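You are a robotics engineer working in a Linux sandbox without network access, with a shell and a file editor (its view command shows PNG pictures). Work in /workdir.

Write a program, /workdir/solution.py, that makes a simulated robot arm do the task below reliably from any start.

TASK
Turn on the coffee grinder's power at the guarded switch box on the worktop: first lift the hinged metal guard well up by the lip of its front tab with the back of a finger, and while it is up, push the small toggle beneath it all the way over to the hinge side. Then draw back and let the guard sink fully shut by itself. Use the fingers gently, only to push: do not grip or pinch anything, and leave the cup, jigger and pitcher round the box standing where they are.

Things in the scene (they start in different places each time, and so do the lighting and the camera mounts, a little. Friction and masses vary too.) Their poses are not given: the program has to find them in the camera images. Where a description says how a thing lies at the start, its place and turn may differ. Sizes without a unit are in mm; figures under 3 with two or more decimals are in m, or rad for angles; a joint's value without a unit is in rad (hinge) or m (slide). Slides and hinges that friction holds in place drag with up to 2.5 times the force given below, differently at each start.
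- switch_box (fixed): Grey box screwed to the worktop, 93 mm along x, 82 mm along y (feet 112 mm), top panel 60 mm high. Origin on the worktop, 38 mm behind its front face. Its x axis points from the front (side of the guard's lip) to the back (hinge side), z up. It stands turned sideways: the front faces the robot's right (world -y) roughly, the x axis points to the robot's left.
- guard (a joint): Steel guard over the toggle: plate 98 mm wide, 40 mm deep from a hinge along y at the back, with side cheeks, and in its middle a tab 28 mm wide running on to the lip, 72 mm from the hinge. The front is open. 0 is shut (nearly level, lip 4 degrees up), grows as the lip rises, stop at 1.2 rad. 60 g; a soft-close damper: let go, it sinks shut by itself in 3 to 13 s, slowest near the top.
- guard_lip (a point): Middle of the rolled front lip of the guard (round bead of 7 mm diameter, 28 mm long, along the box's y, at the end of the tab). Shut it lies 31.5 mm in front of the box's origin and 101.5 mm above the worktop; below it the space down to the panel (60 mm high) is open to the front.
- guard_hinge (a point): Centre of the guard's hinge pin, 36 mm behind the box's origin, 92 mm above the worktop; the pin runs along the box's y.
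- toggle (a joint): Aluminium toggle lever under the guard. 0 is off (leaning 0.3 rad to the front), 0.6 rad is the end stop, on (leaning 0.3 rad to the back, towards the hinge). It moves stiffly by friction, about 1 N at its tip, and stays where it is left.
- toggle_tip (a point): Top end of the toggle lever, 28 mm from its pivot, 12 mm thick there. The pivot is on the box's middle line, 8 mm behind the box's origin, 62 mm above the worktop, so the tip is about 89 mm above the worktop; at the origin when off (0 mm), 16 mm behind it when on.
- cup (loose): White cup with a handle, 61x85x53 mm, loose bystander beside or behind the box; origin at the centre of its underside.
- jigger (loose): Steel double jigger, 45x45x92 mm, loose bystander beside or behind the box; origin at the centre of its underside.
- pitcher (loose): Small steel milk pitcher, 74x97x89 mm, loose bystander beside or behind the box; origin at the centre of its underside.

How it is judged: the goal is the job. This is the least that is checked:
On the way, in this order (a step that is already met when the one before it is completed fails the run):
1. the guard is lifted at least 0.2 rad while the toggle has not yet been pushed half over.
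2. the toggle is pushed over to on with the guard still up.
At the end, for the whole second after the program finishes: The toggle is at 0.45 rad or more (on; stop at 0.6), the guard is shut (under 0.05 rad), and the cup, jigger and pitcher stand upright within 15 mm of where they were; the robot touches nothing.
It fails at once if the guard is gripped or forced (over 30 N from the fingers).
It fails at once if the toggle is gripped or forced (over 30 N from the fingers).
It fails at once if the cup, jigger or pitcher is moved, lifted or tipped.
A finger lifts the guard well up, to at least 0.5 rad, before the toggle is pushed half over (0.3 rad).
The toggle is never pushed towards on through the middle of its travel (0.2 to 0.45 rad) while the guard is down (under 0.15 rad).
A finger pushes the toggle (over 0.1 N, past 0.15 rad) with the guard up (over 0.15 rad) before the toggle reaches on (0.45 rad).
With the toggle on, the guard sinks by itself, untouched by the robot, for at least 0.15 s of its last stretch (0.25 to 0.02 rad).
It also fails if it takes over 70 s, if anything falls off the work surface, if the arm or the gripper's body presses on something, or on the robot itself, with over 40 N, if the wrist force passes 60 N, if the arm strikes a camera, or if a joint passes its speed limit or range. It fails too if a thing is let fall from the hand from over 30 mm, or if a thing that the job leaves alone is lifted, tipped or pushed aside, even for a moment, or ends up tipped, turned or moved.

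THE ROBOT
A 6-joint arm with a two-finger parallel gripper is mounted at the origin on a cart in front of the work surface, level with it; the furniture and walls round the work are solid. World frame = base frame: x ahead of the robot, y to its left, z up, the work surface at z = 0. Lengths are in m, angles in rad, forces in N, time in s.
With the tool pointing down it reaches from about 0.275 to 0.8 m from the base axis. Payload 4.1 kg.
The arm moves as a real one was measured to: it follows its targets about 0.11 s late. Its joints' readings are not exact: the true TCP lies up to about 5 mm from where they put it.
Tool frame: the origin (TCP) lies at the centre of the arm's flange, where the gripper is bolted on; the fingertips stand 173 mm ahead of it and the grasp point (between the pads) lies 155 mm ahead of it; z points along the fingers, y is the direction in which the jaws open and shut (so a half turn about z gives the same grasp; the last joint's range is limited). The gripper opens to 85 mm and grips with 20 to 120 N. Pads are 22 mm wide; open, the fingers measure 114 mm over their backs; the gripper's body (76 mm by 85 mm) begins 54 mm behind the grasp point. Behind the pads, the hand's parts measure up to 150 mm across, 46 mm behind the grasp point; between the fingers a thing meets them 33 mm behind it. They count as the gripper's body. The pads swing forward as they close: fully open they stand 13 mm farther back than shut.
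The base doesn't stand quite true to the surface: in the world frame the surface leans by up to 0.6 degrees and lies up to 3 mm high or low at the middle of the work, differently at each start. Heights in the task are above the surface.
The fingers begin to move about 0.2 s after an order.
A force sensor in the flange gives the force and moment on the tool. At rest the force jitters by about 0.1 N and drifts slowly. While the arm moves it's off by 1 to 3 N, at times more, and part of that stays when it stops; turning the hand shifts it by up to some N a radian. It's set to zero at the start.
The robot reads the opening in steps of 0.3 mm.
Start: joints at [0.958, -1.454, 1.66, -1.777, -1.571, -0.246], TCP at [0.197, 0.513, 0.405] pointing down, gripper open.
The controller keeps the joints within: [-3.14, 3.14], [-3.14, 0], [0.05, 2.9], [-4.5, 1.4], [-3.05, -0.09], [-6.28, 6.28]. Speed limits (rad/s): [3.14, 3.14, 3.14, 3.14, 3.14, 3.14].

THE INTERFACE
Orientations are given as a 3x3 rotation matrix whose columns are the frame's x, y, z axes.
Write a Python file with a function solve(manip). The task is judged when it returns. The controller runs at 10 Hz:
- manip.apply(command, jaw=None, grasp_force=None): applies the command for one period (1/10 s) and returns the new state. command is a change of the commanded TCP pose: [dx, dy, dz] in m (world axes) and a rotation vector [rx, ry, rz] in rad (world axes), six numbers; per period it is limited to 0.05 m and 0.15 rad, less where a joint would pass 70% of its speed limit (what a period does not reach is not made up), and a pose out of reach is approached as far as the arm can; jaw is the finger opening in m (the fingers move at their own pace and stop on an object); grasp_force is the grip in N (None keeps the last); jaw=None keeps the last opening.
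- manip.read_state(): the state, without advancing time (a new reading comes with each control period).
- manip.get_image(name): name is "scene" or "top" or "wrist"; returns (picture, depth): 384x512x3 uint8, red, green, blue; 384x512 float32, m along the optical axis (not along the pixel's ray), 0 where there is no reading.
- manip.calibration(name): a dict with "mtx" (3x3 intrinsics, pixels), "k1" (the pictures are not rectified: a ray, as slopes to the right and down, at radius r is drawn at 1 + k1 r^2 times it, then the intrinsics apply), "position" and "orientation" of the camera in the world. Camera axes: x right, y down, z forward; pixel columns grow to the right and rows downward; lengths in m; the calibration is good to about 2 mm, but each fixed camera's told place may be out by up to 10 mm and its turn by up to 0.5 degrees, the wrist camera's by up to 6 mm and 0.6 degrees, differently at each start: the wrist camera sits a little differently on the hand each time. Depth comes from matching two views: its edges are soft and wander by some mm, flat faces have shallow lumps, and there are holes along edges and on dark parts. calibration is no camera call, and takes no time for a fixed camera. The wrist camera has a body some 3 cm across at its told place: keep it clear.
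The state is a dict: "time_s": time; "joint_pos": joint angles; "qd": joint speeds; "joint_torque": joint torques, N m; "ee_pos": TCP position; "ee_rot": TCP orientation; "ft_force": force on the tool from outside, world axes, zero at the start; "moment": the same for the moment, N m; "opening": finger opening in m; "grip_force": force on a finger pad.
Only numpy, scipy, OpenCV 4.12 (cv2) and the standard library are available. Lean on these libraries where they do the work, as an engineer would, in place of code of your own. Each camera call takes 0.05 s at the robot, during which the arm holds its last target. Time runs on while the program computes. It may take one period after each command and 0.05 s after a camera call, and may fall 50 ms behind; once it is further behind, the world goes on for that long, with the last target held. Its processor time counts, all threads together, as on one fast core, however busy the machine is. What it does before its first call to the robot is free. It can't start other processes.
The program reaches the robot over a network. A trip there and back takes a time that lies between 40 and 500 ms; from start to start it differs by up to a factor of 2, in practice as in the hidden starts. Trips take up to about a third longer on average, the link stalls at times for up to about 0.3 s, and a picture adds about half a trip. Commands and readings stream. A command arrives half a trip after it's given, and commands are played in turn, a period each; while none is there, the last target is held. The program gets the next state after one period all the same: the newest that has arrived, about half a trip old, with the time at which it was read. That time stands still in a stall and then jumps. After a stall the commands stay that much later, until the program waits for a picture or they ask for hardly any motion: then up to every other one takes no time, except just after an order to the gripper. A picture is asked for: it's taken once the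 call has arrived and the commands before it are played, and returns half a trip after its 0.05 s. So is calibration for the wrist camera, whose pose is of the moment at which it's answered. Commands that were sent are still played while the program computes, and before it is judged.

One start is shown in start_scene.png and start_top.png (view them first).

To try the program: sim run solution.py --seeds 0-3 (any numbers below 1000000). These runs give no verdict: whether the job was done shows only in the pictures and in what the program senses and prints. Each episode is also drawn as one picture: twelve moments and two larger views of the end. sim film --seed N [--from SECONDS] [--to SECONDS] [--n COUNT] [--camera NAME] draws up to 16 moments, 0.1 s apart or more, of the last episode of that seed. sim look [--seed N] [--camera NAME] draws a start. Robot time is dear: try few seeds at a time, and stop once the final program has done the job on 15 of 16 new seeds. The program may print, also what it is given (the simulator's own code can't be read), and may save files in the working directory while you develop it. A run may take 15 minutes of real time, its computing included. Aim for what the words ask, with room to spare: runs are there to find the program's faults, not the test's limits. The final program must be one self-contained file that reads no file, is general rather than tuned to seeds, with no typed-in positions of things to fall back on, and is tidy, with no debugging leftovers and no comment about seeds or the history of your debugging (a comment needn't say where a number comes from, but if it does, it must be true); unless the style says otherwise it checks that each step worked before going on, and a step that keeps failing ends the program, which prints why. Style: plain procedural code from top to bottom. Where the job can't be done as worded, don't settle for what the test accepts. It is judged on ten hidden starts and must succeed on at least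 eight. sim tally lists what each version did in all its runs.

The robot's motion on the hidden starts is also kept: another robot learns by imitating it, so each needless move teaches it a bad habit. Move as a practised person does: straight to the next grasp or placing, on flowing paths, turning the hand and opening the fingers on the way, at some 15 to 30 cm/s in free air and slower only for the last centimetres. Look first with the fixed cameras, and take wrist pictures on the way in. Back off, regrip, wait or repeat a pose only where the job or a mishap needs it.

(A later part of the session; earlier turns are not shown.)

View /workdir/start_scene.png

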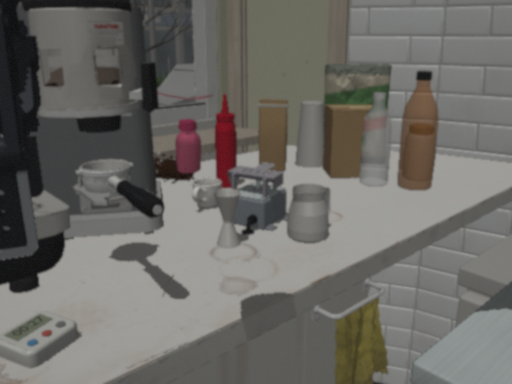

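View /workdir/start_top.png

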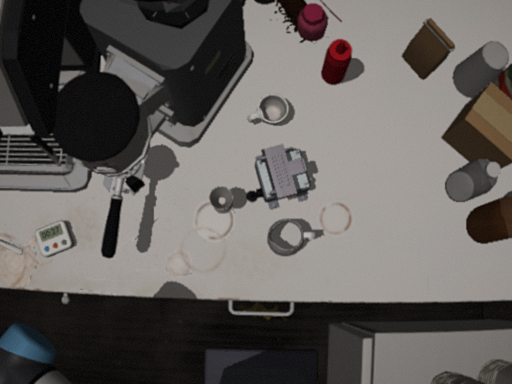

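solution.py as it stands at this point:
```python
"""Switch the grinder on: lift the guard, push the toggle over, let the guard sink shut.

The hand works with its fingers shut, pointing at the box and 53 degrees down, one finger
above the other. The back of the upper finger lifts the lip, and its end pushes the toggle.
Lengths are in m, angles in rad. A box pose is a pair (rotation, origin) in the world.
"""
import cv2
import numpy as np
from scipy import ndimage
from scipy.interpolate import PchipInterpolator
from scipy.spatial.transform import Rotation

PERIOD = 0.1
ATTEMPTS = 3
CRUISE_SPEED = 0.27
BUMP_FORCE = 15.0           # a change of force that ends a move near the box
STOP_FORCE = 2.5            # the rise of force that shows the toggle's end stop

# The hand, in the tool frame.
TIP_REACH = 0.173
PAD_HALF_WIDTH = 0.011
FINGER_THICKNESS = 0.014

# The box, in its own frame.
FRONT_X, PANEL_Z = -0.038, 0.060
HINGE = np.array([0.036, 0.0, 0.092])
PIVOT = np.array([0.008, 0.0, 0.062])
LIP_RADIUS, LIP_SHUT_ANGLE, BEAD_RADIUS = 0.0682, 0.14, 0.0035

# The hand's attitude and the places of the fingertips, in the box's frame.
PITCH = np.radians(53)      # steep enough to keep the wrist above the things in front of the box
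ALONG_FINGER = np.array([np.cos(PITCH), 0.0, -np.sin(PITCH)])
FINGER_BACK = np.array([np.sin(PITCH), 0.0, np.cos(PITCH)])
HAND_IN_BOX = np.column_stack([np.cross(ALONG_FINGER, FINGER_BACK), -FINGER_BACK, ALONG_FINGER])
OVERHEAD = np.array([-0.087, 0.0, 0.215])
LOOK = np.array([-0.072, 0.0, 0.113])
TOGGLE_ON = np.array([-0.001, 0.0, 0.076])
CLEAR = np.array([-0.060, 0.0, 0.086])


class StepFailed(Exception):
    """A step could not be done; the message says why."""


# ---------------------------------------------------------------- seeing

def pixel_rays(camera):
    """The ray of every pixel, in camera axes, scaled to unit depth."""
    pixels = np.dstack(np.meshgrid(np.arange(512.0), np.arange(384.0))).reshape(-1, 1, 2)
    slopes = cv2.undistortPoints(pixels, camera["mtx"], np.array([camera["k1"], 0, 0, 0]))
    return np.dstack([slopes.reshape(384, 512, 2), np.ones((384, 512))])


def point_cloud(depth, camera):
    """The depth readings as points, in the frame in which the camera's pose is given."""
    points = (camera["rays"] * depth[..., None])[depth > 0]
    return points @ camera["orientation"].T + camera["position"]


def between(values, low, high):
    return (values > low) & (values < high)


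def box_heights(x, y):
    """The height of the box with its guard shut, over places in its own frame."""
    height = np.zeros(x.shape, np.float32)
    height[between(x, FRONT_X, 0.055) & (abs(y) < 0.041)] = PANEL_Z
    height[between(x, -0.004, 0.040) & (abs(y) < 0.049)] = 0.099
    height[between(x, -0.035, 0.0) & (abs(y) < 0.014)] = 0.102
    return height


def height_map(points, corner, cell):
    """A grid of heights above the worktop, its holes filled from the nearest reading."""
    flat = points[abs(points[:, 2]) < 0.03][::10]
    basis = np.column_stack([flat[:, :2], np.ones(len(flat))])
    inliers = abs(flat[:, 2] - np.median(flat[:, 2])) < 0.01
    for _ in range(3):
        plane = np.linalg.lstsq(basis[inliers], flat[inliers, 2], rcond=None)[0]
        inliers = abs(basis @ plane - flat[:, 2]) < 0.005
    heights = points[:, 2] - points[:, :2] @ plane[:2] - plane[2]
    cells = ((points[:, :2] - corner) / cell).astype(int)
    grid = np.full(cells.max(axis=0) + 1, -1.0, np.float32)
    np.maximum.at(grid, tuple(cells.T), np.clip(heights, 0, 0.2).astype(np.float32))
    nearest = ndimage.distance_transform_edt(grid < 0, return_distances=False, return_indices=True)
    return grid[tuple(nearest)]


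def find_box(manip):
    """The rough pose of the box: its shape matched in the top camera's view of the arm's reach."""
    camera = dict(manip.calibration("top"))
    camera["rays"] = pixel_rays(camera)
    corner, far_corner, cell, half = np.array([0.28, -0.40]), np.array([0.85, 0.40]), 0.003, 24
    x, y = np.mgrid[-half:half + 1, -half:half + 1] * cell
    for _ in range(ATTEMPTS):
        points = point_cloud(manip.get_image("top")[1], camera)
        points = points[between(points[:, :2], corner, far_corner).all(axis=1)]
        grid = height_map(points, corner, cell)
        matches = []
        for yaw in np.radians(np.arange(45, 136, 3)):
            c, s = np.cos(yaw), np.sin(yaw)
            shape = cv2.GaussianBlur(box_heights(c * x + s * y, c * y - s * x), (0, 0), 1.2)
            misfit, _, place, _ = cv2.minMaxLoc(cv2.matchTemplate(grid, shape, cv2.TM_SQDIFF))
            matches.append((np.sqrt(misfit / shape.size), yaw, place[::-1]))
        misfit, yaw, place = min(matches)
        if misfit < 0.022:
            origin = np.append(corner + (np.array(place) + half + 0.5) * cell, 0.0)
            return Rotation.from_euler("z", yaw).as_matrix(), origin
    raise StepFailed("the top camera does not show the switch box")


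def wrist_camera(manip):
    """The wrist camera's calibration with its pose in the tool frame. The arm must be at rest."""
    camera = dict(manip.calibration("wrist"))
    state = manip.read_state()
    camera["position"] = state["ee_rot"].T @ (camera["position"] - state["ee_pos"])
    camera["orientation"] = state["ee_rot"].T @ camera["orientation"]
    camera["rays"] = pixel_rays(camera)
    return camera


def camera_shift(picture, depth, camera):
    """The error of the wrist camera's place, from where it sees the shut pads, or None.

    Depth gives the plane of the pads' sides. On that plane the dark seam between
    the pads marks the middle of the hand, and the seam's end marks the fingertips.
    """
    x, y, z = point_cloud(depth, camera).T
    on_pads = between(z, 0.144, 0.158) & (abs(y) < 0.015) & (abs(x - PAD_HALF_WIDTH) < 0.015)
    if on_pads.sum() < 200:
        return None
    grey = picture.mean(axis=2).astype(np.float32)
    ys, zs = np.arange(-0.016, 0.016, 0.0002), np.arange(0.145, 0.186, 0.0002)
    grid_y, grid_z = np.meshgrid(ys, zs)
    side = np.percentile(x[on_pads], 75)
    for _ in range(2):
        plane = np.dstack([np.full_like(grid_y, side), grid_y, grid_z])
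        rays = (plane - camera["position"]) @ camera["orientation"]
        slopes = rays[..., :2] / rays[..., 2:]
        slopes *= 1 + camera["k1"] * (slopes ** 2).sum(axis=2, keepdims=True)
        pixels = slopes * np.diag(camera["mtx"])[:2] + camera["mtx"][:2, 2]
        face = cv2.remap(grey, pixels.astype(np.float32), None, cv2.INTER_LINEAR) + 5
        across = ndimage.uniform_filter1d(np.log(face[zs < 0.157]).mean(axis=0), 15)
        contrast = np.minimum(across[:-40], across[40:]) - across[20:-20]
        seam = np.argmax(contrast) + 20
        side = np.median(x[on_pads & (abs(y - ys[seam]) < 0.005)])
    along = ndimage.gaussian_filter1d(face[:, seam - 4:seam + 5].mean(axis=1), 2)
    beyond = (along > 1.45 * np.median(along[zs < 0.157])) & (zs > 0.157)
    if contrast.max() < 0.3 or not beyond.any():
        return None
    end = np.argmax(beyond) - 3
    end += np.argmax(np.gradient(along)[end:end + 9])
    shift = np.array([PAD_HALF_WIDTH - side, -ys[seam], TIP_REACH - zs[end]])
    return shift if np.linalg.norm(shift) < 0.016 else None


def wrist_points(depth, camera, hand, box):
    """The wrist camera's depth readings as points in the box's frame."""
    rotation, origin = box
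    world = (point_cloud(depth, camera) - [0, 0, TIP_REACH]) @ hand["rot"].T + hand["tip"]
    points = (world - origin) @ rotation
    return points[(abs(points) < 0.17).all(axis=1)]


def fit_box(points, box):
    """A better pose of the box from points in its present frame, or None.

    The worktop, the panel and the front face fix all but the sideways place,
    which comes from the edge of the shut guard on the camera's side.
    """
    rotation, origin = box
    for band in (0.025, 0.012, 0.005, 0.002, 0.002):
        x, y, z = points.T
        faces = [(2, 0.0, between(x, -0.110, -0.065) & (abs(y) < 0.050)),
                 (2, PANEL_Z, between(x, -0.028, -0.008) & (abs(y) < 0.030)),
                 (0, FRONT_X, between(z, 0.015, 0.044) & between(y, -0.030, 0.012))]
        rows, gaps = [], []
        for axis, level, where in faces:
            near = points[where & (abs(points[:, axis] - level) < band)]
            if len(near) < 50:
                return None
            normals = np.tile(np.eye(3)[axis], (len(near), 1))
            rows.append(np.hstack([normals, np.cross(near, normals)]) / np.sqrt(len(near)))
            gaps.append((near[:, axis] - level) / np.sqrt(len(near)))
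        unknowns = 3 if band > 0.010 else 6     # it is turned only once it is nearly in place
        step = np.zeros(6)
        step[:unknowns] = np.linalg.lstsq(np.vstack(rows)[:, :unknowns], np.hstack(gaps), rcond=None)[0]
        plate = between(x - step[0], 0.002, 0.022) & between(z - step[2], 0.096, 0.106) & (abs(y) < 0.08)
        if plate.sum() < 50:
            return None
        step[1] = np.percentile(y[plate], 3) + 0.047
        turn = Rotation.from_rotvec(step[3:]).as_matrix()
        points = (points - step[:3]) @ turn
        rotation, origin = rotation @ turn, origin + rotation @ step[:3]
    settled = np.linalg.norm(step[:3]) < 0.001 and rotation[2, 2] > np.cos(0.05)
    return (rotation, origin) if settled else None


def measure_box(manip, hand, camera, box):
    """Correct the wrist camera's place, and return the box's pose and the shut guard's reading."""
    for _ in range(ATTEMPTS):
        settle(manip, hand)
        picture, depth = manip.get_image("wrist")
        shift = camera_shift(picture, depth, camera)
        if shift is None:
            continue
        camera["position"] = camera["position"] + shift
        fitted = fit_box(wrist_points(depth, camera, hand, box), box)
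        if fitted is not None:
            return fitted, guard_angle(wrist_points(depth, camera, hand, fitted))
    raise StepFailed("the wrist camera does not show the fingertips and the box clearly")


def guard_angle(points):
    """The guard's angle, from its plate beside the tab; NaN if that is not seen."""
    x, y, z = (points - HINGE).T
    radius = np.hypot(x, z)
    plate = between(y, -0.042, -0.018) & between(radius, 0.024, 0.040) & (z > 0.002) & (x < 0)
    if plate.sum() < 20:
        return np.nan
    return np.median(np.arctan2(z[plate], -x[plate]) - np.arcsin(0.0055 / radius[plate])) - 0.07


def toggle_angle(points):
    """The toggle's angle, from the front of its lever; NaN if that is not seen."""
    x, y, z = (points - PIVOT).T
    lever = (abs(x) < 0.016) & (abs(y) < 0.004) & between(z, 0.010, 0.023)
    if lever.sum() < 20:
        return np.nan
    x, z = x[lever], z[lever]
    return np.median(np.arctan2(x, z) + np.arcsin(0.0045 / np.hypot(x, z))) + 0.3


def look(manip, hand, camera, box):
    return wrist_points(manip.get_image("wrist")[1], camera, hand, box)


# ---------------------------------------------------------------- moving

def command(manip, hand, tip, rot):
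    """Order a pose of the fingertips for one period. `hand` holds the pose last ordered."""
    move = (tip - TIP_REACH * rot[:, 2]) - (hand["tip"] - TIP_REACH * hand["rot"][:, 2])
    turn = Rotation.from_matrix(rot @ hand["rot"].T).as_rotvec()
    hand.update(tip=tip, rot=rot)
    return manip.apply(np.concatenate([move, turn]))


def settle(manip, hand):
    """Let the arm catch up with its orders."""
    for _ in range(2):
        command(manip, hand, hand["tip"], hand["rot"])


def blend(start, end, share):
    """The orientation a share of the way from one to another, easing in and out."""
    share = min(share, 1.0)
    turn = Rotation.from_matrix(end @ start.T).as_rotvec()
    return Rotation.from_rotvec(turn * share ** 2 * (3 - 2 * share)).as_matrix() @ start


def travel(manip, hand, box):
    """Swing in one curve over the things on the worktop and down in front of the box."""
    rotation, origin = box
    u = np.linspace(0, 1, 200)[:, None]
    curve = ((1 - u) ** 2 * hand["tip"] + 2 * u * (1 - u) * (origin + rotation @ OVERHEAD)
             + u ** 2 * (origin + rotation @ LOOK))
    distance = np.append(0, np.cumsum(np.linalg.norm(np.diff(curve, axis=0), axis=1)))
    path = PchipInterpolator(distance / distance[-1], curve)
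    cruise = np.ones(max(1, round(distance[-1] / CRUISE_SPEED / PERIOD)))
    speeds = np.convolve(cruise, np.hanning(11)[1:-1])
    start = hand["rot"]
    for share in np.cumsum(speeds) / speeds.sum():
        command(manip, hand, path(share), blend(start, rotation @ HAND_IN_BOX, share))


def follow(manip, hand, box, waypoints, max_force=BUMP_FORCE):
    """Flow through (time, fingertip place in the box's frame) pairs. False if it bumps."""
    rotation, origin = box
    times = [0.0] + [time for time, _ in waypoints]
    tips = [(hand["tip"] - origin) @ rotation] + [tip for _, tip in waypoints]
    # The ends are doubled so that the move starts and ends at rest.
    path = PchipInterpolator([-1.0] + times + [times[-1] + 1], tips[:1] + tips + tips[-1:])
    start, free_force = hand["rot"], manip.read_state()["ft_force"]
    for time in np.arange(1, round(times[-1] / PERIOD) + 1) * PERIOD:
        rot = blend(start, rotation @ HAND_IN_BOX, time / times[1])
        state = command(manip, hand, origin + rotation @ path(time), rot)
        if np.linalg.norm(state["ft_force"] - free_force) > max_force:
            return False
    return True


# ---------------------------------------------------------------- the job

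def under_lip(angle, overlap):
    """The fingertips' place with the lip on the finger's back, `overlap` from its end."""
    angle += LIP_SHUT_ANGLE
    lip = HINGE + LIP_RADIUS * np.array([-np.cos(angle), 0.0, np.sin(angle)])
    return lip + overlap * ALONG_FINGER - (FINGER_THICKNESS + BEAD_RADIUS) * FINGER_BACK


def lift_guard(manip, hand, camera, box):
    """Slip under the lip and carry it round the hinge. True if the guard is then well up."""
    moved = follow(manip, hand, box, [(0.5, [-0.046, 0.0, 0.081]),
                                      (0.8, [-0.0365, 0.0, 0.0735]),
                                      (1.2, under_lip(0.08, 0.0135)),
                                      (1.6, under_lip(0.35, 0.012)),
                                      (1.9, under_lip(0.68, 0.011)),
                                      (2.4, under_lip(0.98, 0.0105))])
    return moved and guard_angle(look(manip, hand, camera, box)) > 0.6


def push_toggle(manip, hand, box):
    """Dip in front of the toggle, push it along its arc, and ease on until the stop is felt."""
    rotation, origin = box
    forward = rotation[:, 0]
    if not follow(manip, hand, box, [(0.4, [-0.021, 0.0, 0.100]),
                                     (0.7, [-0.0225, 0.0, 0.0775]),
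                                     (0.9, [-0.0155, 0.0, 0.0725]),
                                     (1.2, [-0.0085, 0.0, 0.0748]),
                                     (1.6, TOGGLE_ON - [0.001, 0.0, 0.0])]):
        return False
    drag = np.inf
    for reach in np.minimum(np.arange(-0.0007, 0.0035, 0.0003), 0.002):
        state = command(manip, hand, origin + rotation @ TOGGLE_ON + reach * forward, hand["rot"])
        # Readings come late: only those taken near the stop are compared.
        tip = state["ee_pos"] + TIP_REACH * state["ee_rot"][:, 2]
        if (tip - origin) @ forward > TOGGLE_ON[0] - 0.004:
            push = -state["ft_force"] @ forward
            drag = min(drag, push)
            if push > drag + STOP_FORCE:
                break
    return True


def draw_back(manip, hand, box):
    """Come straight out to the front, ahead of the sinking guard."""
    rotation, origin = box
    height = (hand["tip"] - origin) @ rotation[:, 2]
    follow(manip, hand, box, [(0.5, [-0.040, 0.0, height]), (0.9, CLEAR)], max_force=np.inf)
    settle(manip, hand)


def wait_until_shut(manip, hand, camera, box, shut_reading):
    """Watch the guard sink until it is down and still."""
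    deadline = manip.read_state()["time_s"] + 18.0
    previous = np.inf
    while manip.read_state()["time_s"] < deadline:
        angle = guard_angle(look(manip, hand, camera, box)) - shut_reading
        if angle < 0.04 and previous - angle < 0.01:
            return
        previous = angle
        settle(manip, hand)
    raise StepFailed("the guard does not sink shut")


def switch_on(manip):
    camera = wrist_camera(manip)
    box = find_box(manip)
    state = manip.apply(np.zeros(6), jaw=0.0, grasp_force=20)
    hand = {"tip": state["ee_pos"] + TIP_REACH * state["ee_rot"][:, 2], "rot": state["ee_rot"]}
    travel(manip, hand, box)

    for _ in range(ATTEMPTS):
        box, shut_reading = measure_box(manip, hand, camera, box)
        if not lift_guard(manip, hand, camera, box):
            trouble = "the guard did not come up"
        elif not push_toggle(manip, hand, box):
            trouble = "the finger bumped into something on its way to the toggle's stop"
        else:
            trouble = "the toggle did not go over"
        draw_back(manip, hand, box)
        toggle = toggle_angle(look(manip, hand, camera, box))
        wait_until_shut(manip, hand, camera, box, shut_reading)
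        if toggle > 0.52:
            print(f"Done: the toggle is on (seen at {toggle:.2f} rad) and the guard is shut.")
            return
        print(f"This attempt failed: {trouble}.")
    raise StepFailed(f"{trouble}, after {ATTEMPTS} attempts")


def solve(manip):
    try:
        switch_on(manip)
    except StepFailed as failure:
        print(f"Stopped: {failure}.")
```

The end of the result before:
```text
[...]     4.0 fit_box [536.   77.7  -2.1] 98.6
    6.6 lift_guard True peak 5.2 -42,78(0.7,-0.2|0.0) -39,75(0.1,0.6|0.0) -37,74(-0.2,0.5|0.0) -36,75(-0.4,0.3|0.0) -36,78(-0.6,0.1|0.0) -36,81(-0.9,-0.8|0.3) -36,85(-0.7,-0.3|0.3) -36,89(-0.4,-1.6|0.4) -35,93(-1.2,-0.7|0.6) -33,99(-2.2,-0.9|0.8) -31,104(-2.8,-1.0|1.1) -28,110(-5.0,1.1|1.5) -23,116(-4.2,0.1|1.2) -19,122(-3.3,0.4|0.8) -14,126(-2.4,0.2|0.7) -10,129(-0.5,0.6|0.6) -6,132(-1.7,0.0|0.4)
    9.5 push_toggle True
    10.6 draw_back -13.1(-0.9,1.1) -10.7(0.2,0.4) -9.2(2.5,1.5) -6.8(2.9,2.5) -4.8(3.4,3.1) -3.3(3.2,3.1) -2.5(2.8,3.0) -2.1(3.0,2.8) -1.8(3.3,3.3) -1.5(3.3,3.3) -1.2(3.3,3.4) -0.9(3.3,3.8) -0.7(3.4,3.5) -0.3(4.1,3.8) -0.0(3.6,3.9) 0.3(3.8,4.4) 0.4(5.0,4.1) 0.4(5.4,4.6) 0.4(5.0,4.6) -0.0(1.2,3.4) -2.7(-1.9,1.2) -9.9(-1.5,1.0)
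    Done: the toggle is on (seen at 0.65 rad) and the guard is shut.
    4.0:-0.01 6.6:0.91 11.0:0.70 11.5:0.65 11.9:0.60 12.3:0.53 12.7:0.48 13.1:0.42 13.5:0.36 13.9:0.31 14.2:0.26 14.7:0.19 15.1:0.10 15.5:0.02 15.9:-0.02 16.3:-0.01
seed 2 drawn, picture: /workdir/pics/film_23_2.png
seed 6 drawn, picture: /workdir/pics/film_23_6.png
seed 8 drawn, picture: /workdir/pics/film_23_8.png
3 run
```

```bash
cd /workdir; python3 - <<'E'
s=open('solution.py').read()
def rep(a,b):
    global s
    assert a in s,a
    s=s.replace(a,b)
rep("53 degrees down","50 degrees down")
rep("np.radians(53)","np.radians(50)")
rep("[-0.001, 0.0, 0.076]","[0.0003, 0.0, 0.076]")
rep("[-0.060, 0.0, 0.086]","[-0.058, 0.0, 0.086]")
rep("[-0.0365, 0.0, 0.0735]","[-0.0355, 0.0, 0.074]")
rep("[-0.0155, 0.0, 0.0725]","[-0.0145, 0.0, 0.0725]")
rep("[-0.0085, 0.0, 0.0748]","[-0.0075, 0.0, 0.0748]")
rep("""(1.9, under_lip(0.68, 0.011)),
                                      (2.4, under_lip(0.98, 0.0105))""","""(1.9, under_lip(0.68, 0.010)),
                                      (2.5, under_lip(1.07, 0.010))""")
rep("[(0.4, [-0.021, 0.0, 0.100]),","[(0.5, [-0.020, 0.0, 0.100]),")
rep("(0.7, [-0.0225, 0.0, 0.0775])","(0.8, [-0.022, 0.0, 0.0775])")
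rep("(0.9, [-0.0145","(1.0, [-0.0145")
rep("(1.2, [-0.0075","(1.3, [-0.0075")
rep("(1.6, TOGGLE_ON","(1.7, TOGGLE_ON")
open('solution.py','w').write(s)
E
cat solution.py hook.txt > dev.py; sim run dev.py --seeds 2,6
(cat solution.py; cat <<'E'

_f=follow; _n=[0]
def follow(manip,hand,box,w,**k):
    _n[0]+=1
    if _n[0]==1: w=[(t,np.array(p)-[.02,0,0]) for t,p in w]
    if len(w)==5:
        _f(manip,hand,box,w[:2])
        for _ in range(22): settle(manip,hand)
        print('guard before late push',guard_angle(look(manip,hand,CAM[0],box)))
        w=[(t-.7,p) for t,p in w[2:]]
    return _f(manip,hand,box,w,**k)
_w=wrist_camera; CAM=[]
def wrist_camera(m): CAM.append(_w(m)); return CAM[0]
E
cat hook.txt) > fault.py; sim run fault.py --seeds 3
```

```text
seed 2: ran (18.75 s, 0.05 s of it while the program computed)
  peaks (forces smoothed over 0.04 s; joint_speed as a share of its limit): {'wrist_N': 6.28, 'joint_speed': 0.27}
  printed:
    0.2 find_box [617.5 -68.5   0. ] 84
    4.6 camera_shift [ 4.9 -1.4  2. ]
    4.6 fit_box [608.1 -69.7  -1.3] 89.7
    7.3 lift_guard True peak 3.9 -42,78(0.5,-0.8|0.0) -38,76(0.1,-1.4|0.0) -36,75(-0.2,-1.1|0.0) -35,75(-0.6,-0.8|0.0) -35,78(-0.7,-0.4|0.0) -35,81(-0.6,-1.3|0.3) -35,85(0.0,-1.8|0.3) -35,89(-0.4,-2.0|0.3) -34,93(-1.0,-1.9|0.5) -32,98(-2.1,-2.3|0.7) -30,103(-1.4,-2.6|0.6) -27,109(-1.8,-3.3|0.6) -23,116(-0.9,-2.5|0.6) -19,121(0.1,-3.0|0.6) -14,126(-2.2,-0.3|0.6) -10,129(-1.9,-0.7|0.6) -5,132(-1.4,-0.9|0.5) -0,134(-1.1,-0.8|0.4)
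    10.4 push_toggle True
    11.5 draw_back -12.3(0.6,-0.5) -10.0(-0.3,-1.2) -8.1(2.2,-0.2) -6.1(1.9,0.9) -3.7(2.5,2.8) -2.1(2.7,1.7) -1.3(3.0,1.4) -0.8(3.1,1.4) -0.5(3.0,2.1) -0.2(3.3,2.0) 0.1(2.9,2.5) 0.4(3.0,2.7) 0.7(3.2,3.1) 0.9(3.3,2.9) 1.2(2.6,3.1) 1.5(2.7,2.5) 1.7(4.5,3.2) 1.7(5.0,3.3) 1.7(5.0,3.1) 1.8(5.1,2.8) 1.7(4.3,2.9) 0.2(-1.4,-1.1) -5.5(-0.3,-0.6) -13.3(-0.2,-0.3)
    Done: the toggle is on (seen at 0.65 rad) and the guard is shut.
    4.6:-0.03 7.3:1.00 12.0:0.63 12.4:0.59 12.8:0.54 13.2:0.48 13.7:0.42 14.1:0.37 14.5:0.32 14.9:0.27 15.3:0.22 15.7:0.14 16.1:0.07 16.5:-0.01 17.0:-0.02 17.4:-0.03
seed 6: ran (16.41 s, 0.06 s of it while the program computed)
  peaks (forces smoothed over 0.04 s; joint_speed as a share of its limit): {'wrist_N': 7.67, 'joint_speed': 0.33}
  printed:
    0.2 find_box [ 560.5 -107.5    0. ] 57
    4.5 camera_shift [ 0.3 -2.4  8.6]
    4.5 fit_box [ 559.1 -101.7    1.1] 60.8
    7.3 lift_guard True peak 2.6 -41,78(0.7,0.1|0.0) -38,75(0.4,0.9|0.0) -36,75(0.3,0.6|0.0) -36,76(0.5,0.6|0.0) -35,78(-0.3,-0.1|0.0) -35,82(0.5,-1.3|0.3) -35,85(1.2,-1.4|0.3) -35,89(0.2,-0.0|0.3) -33,94(-0.0,-1.6|0.4) -32,99(0.8,-0.7|0.4) -30,104(0.3,-1.4|0.5) -26,110(0.5,-2.3|0.6) -22,117(0.2,-2.1|0.6) -17,122(-0.5,-1.0|0.6) -13,126(-0.7,0.8|0.6) -9,130(-1.5,0.5|0.6) -4,132(-0.7,0.3|0.5) -0,135(-0.9,0.2|0.4)
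    9.5 push_toggle True
    10.6 draw_back -14.8(0.2,-0.6) -11.9(-0.1,-0.3) -9.9(2.5,-0.1) -7.6(2.7,0.8) -5.6(3.1,1.1) -3.4(2.7,0.4) -1.9(3.0,0.1) -1.1(3.6,-0.5) -0.7(3.9,-0.7) -0.3(4.5,-0.6) -0.1(6.2,-0.2) -0.0(8.1,0.9) -0.6(2.8,-0.2) -4.0(-0.4,-1.0) -11.8(-0.5,-1.1)
    Done: the toggle is on (seen at 0.59 rad) and the guard is shut.
    4.6:-0.01 7.3:1.00 11.0:0.58 11.4:0.52 11.8:0.46 12.1:0.39 12.6:0.32 13.0:0.27 13.4:0.20 13.8:0.12 14.2:0.03 14.5:-0.01 15.1:-0.01
seed 2 drawn, picture: /workdir/pics/film_25_2.png
seed 6 drawn, picture: /workdir/pics/film_25_6.png
2 run
seed 3: stopped at 31.18 s: the arm or the gripper's body pressed on something with over 40 N (gripper body on guard_c4) (31.18 s, 0.24 s of it while the program computed)
  peaks (forces smoothed over 0.04 s; joint_speed as a share of its limit): {'wrist_N': 52.08, 'joint_speed': 0.32}
  printed:
    0.3 find_box [539.5 -68.5   0. ] 66
    4.5 camera_shift [-0.1 -0.8  6.2]
    4.5 fit_box [540.7 -59.   -3.2] 68.9
    7.3 lift_guard False peak 1.8 -63,79(0.5,-0.4|0.0) -60,76(0.6,-0.4|0.0) -56,75(0.6,-1.1|0.0) -56,75(0.4,-0.9|0.0) -55,77(0.5,0.3|0.0) -55,80(1.0,-0.6|0.0) -55,84(0.9,-0.9|0.0) -55,88(0.9,-0.6|0.0) -54,91(0.6,-0.8|0.0) -52,97(0.0,0.5|0.0) -51,102(0.3,-1.1|0.0) -47,108(0.3,-0.5|0.0) -44,114(0.3,-0.3|0.0) -40,120(1.4,0.2|0.0) -35,125(0.8,-0.5|0.0) -30,128(-0.2,-0.6|0.0) -26,131(0.4,-0.7|0.0) -21,134(-0.3,-0.4|0.0)
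    This attempt failed: the guard did not come up.
    9.8 camera_shift [-0.   0.  -0.2]
    9.8 fit_box [541.6 -59.8  -2.9] 69.2
    12.7 lift_guard True peak 2.7 -43,79(-0.6,-0.0|0.0) -39,76(-0.1,-0.6|0.0) -36,75(0.2,0.3|0.0) -36,75(-0.1,0.6|0.0) -35,77(-0.5,0.2|0.0) -35,79(0.4,-0.5|0.0) -35,84(-1.0,-0.0|0.2) -35,86(-0.2,-1.6|0.3) -35,89(-0.3,-1.5|0.3) -34,93(-0.5,-1.4|0.4) -32,98(-0.8,-0.7|0.5) -30,103(-0.6,-2.1|0.5) -27,110(-0.9,-2.3|0.6) -22,117(0.6,-1.4|0.6) -18,122(-1.1,-1.3|0.6) -13,126(-1.4,-0.1|0.6) -9,129(-2.6,0.5|0.6) -4,132(-1.9,0.2|0.5)
    guard before late push 0.34210108332254424
    18.4 push_toggle False
    This attempt failed: the finger bumped into something on its way to the toggle's stop.
    22.5 camera_shift [ 0.   0.  -0.2]
    22.6 fit_box [541.9 -59.9  -2.7] 69.0
    25.3 lift_guard True peak 2.4 -43,79(-0.8,-0.2|0.0) -39,76(0.0,-0.6|0.0) -36,75(0.0,-0.4|0.0) -36,75(0.3,-0.0|0.0) -35,77(0.3,0.0|0.0) -35,80(0.1,-0.1|0.3) -35,84(0.0,-0.3|0.3) -35,88(0.1,-0.9|0.3) -34,92(-0.3,-0.9|0.4) -33,96(-0.1,-0.9|0.5) -30,102(-0.1,-1.3|0.5) -27,108(-0.7,-0.8|0.6) -24,114(-0.3,-0.5|0.7) -19,121(-1.3,-0.8|0.6) -16,124(-2.1,-0.2|0.7) -10,128(-1.4,0.5|0.6) -5,131(-0.6,0.5|0.5) -1,134(-0.8,0.4|0.4)
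    guard before late push 0.3404836734180033
seed 3 drawn, picture: /workdir/pics/film_26_3.png
1 run
```

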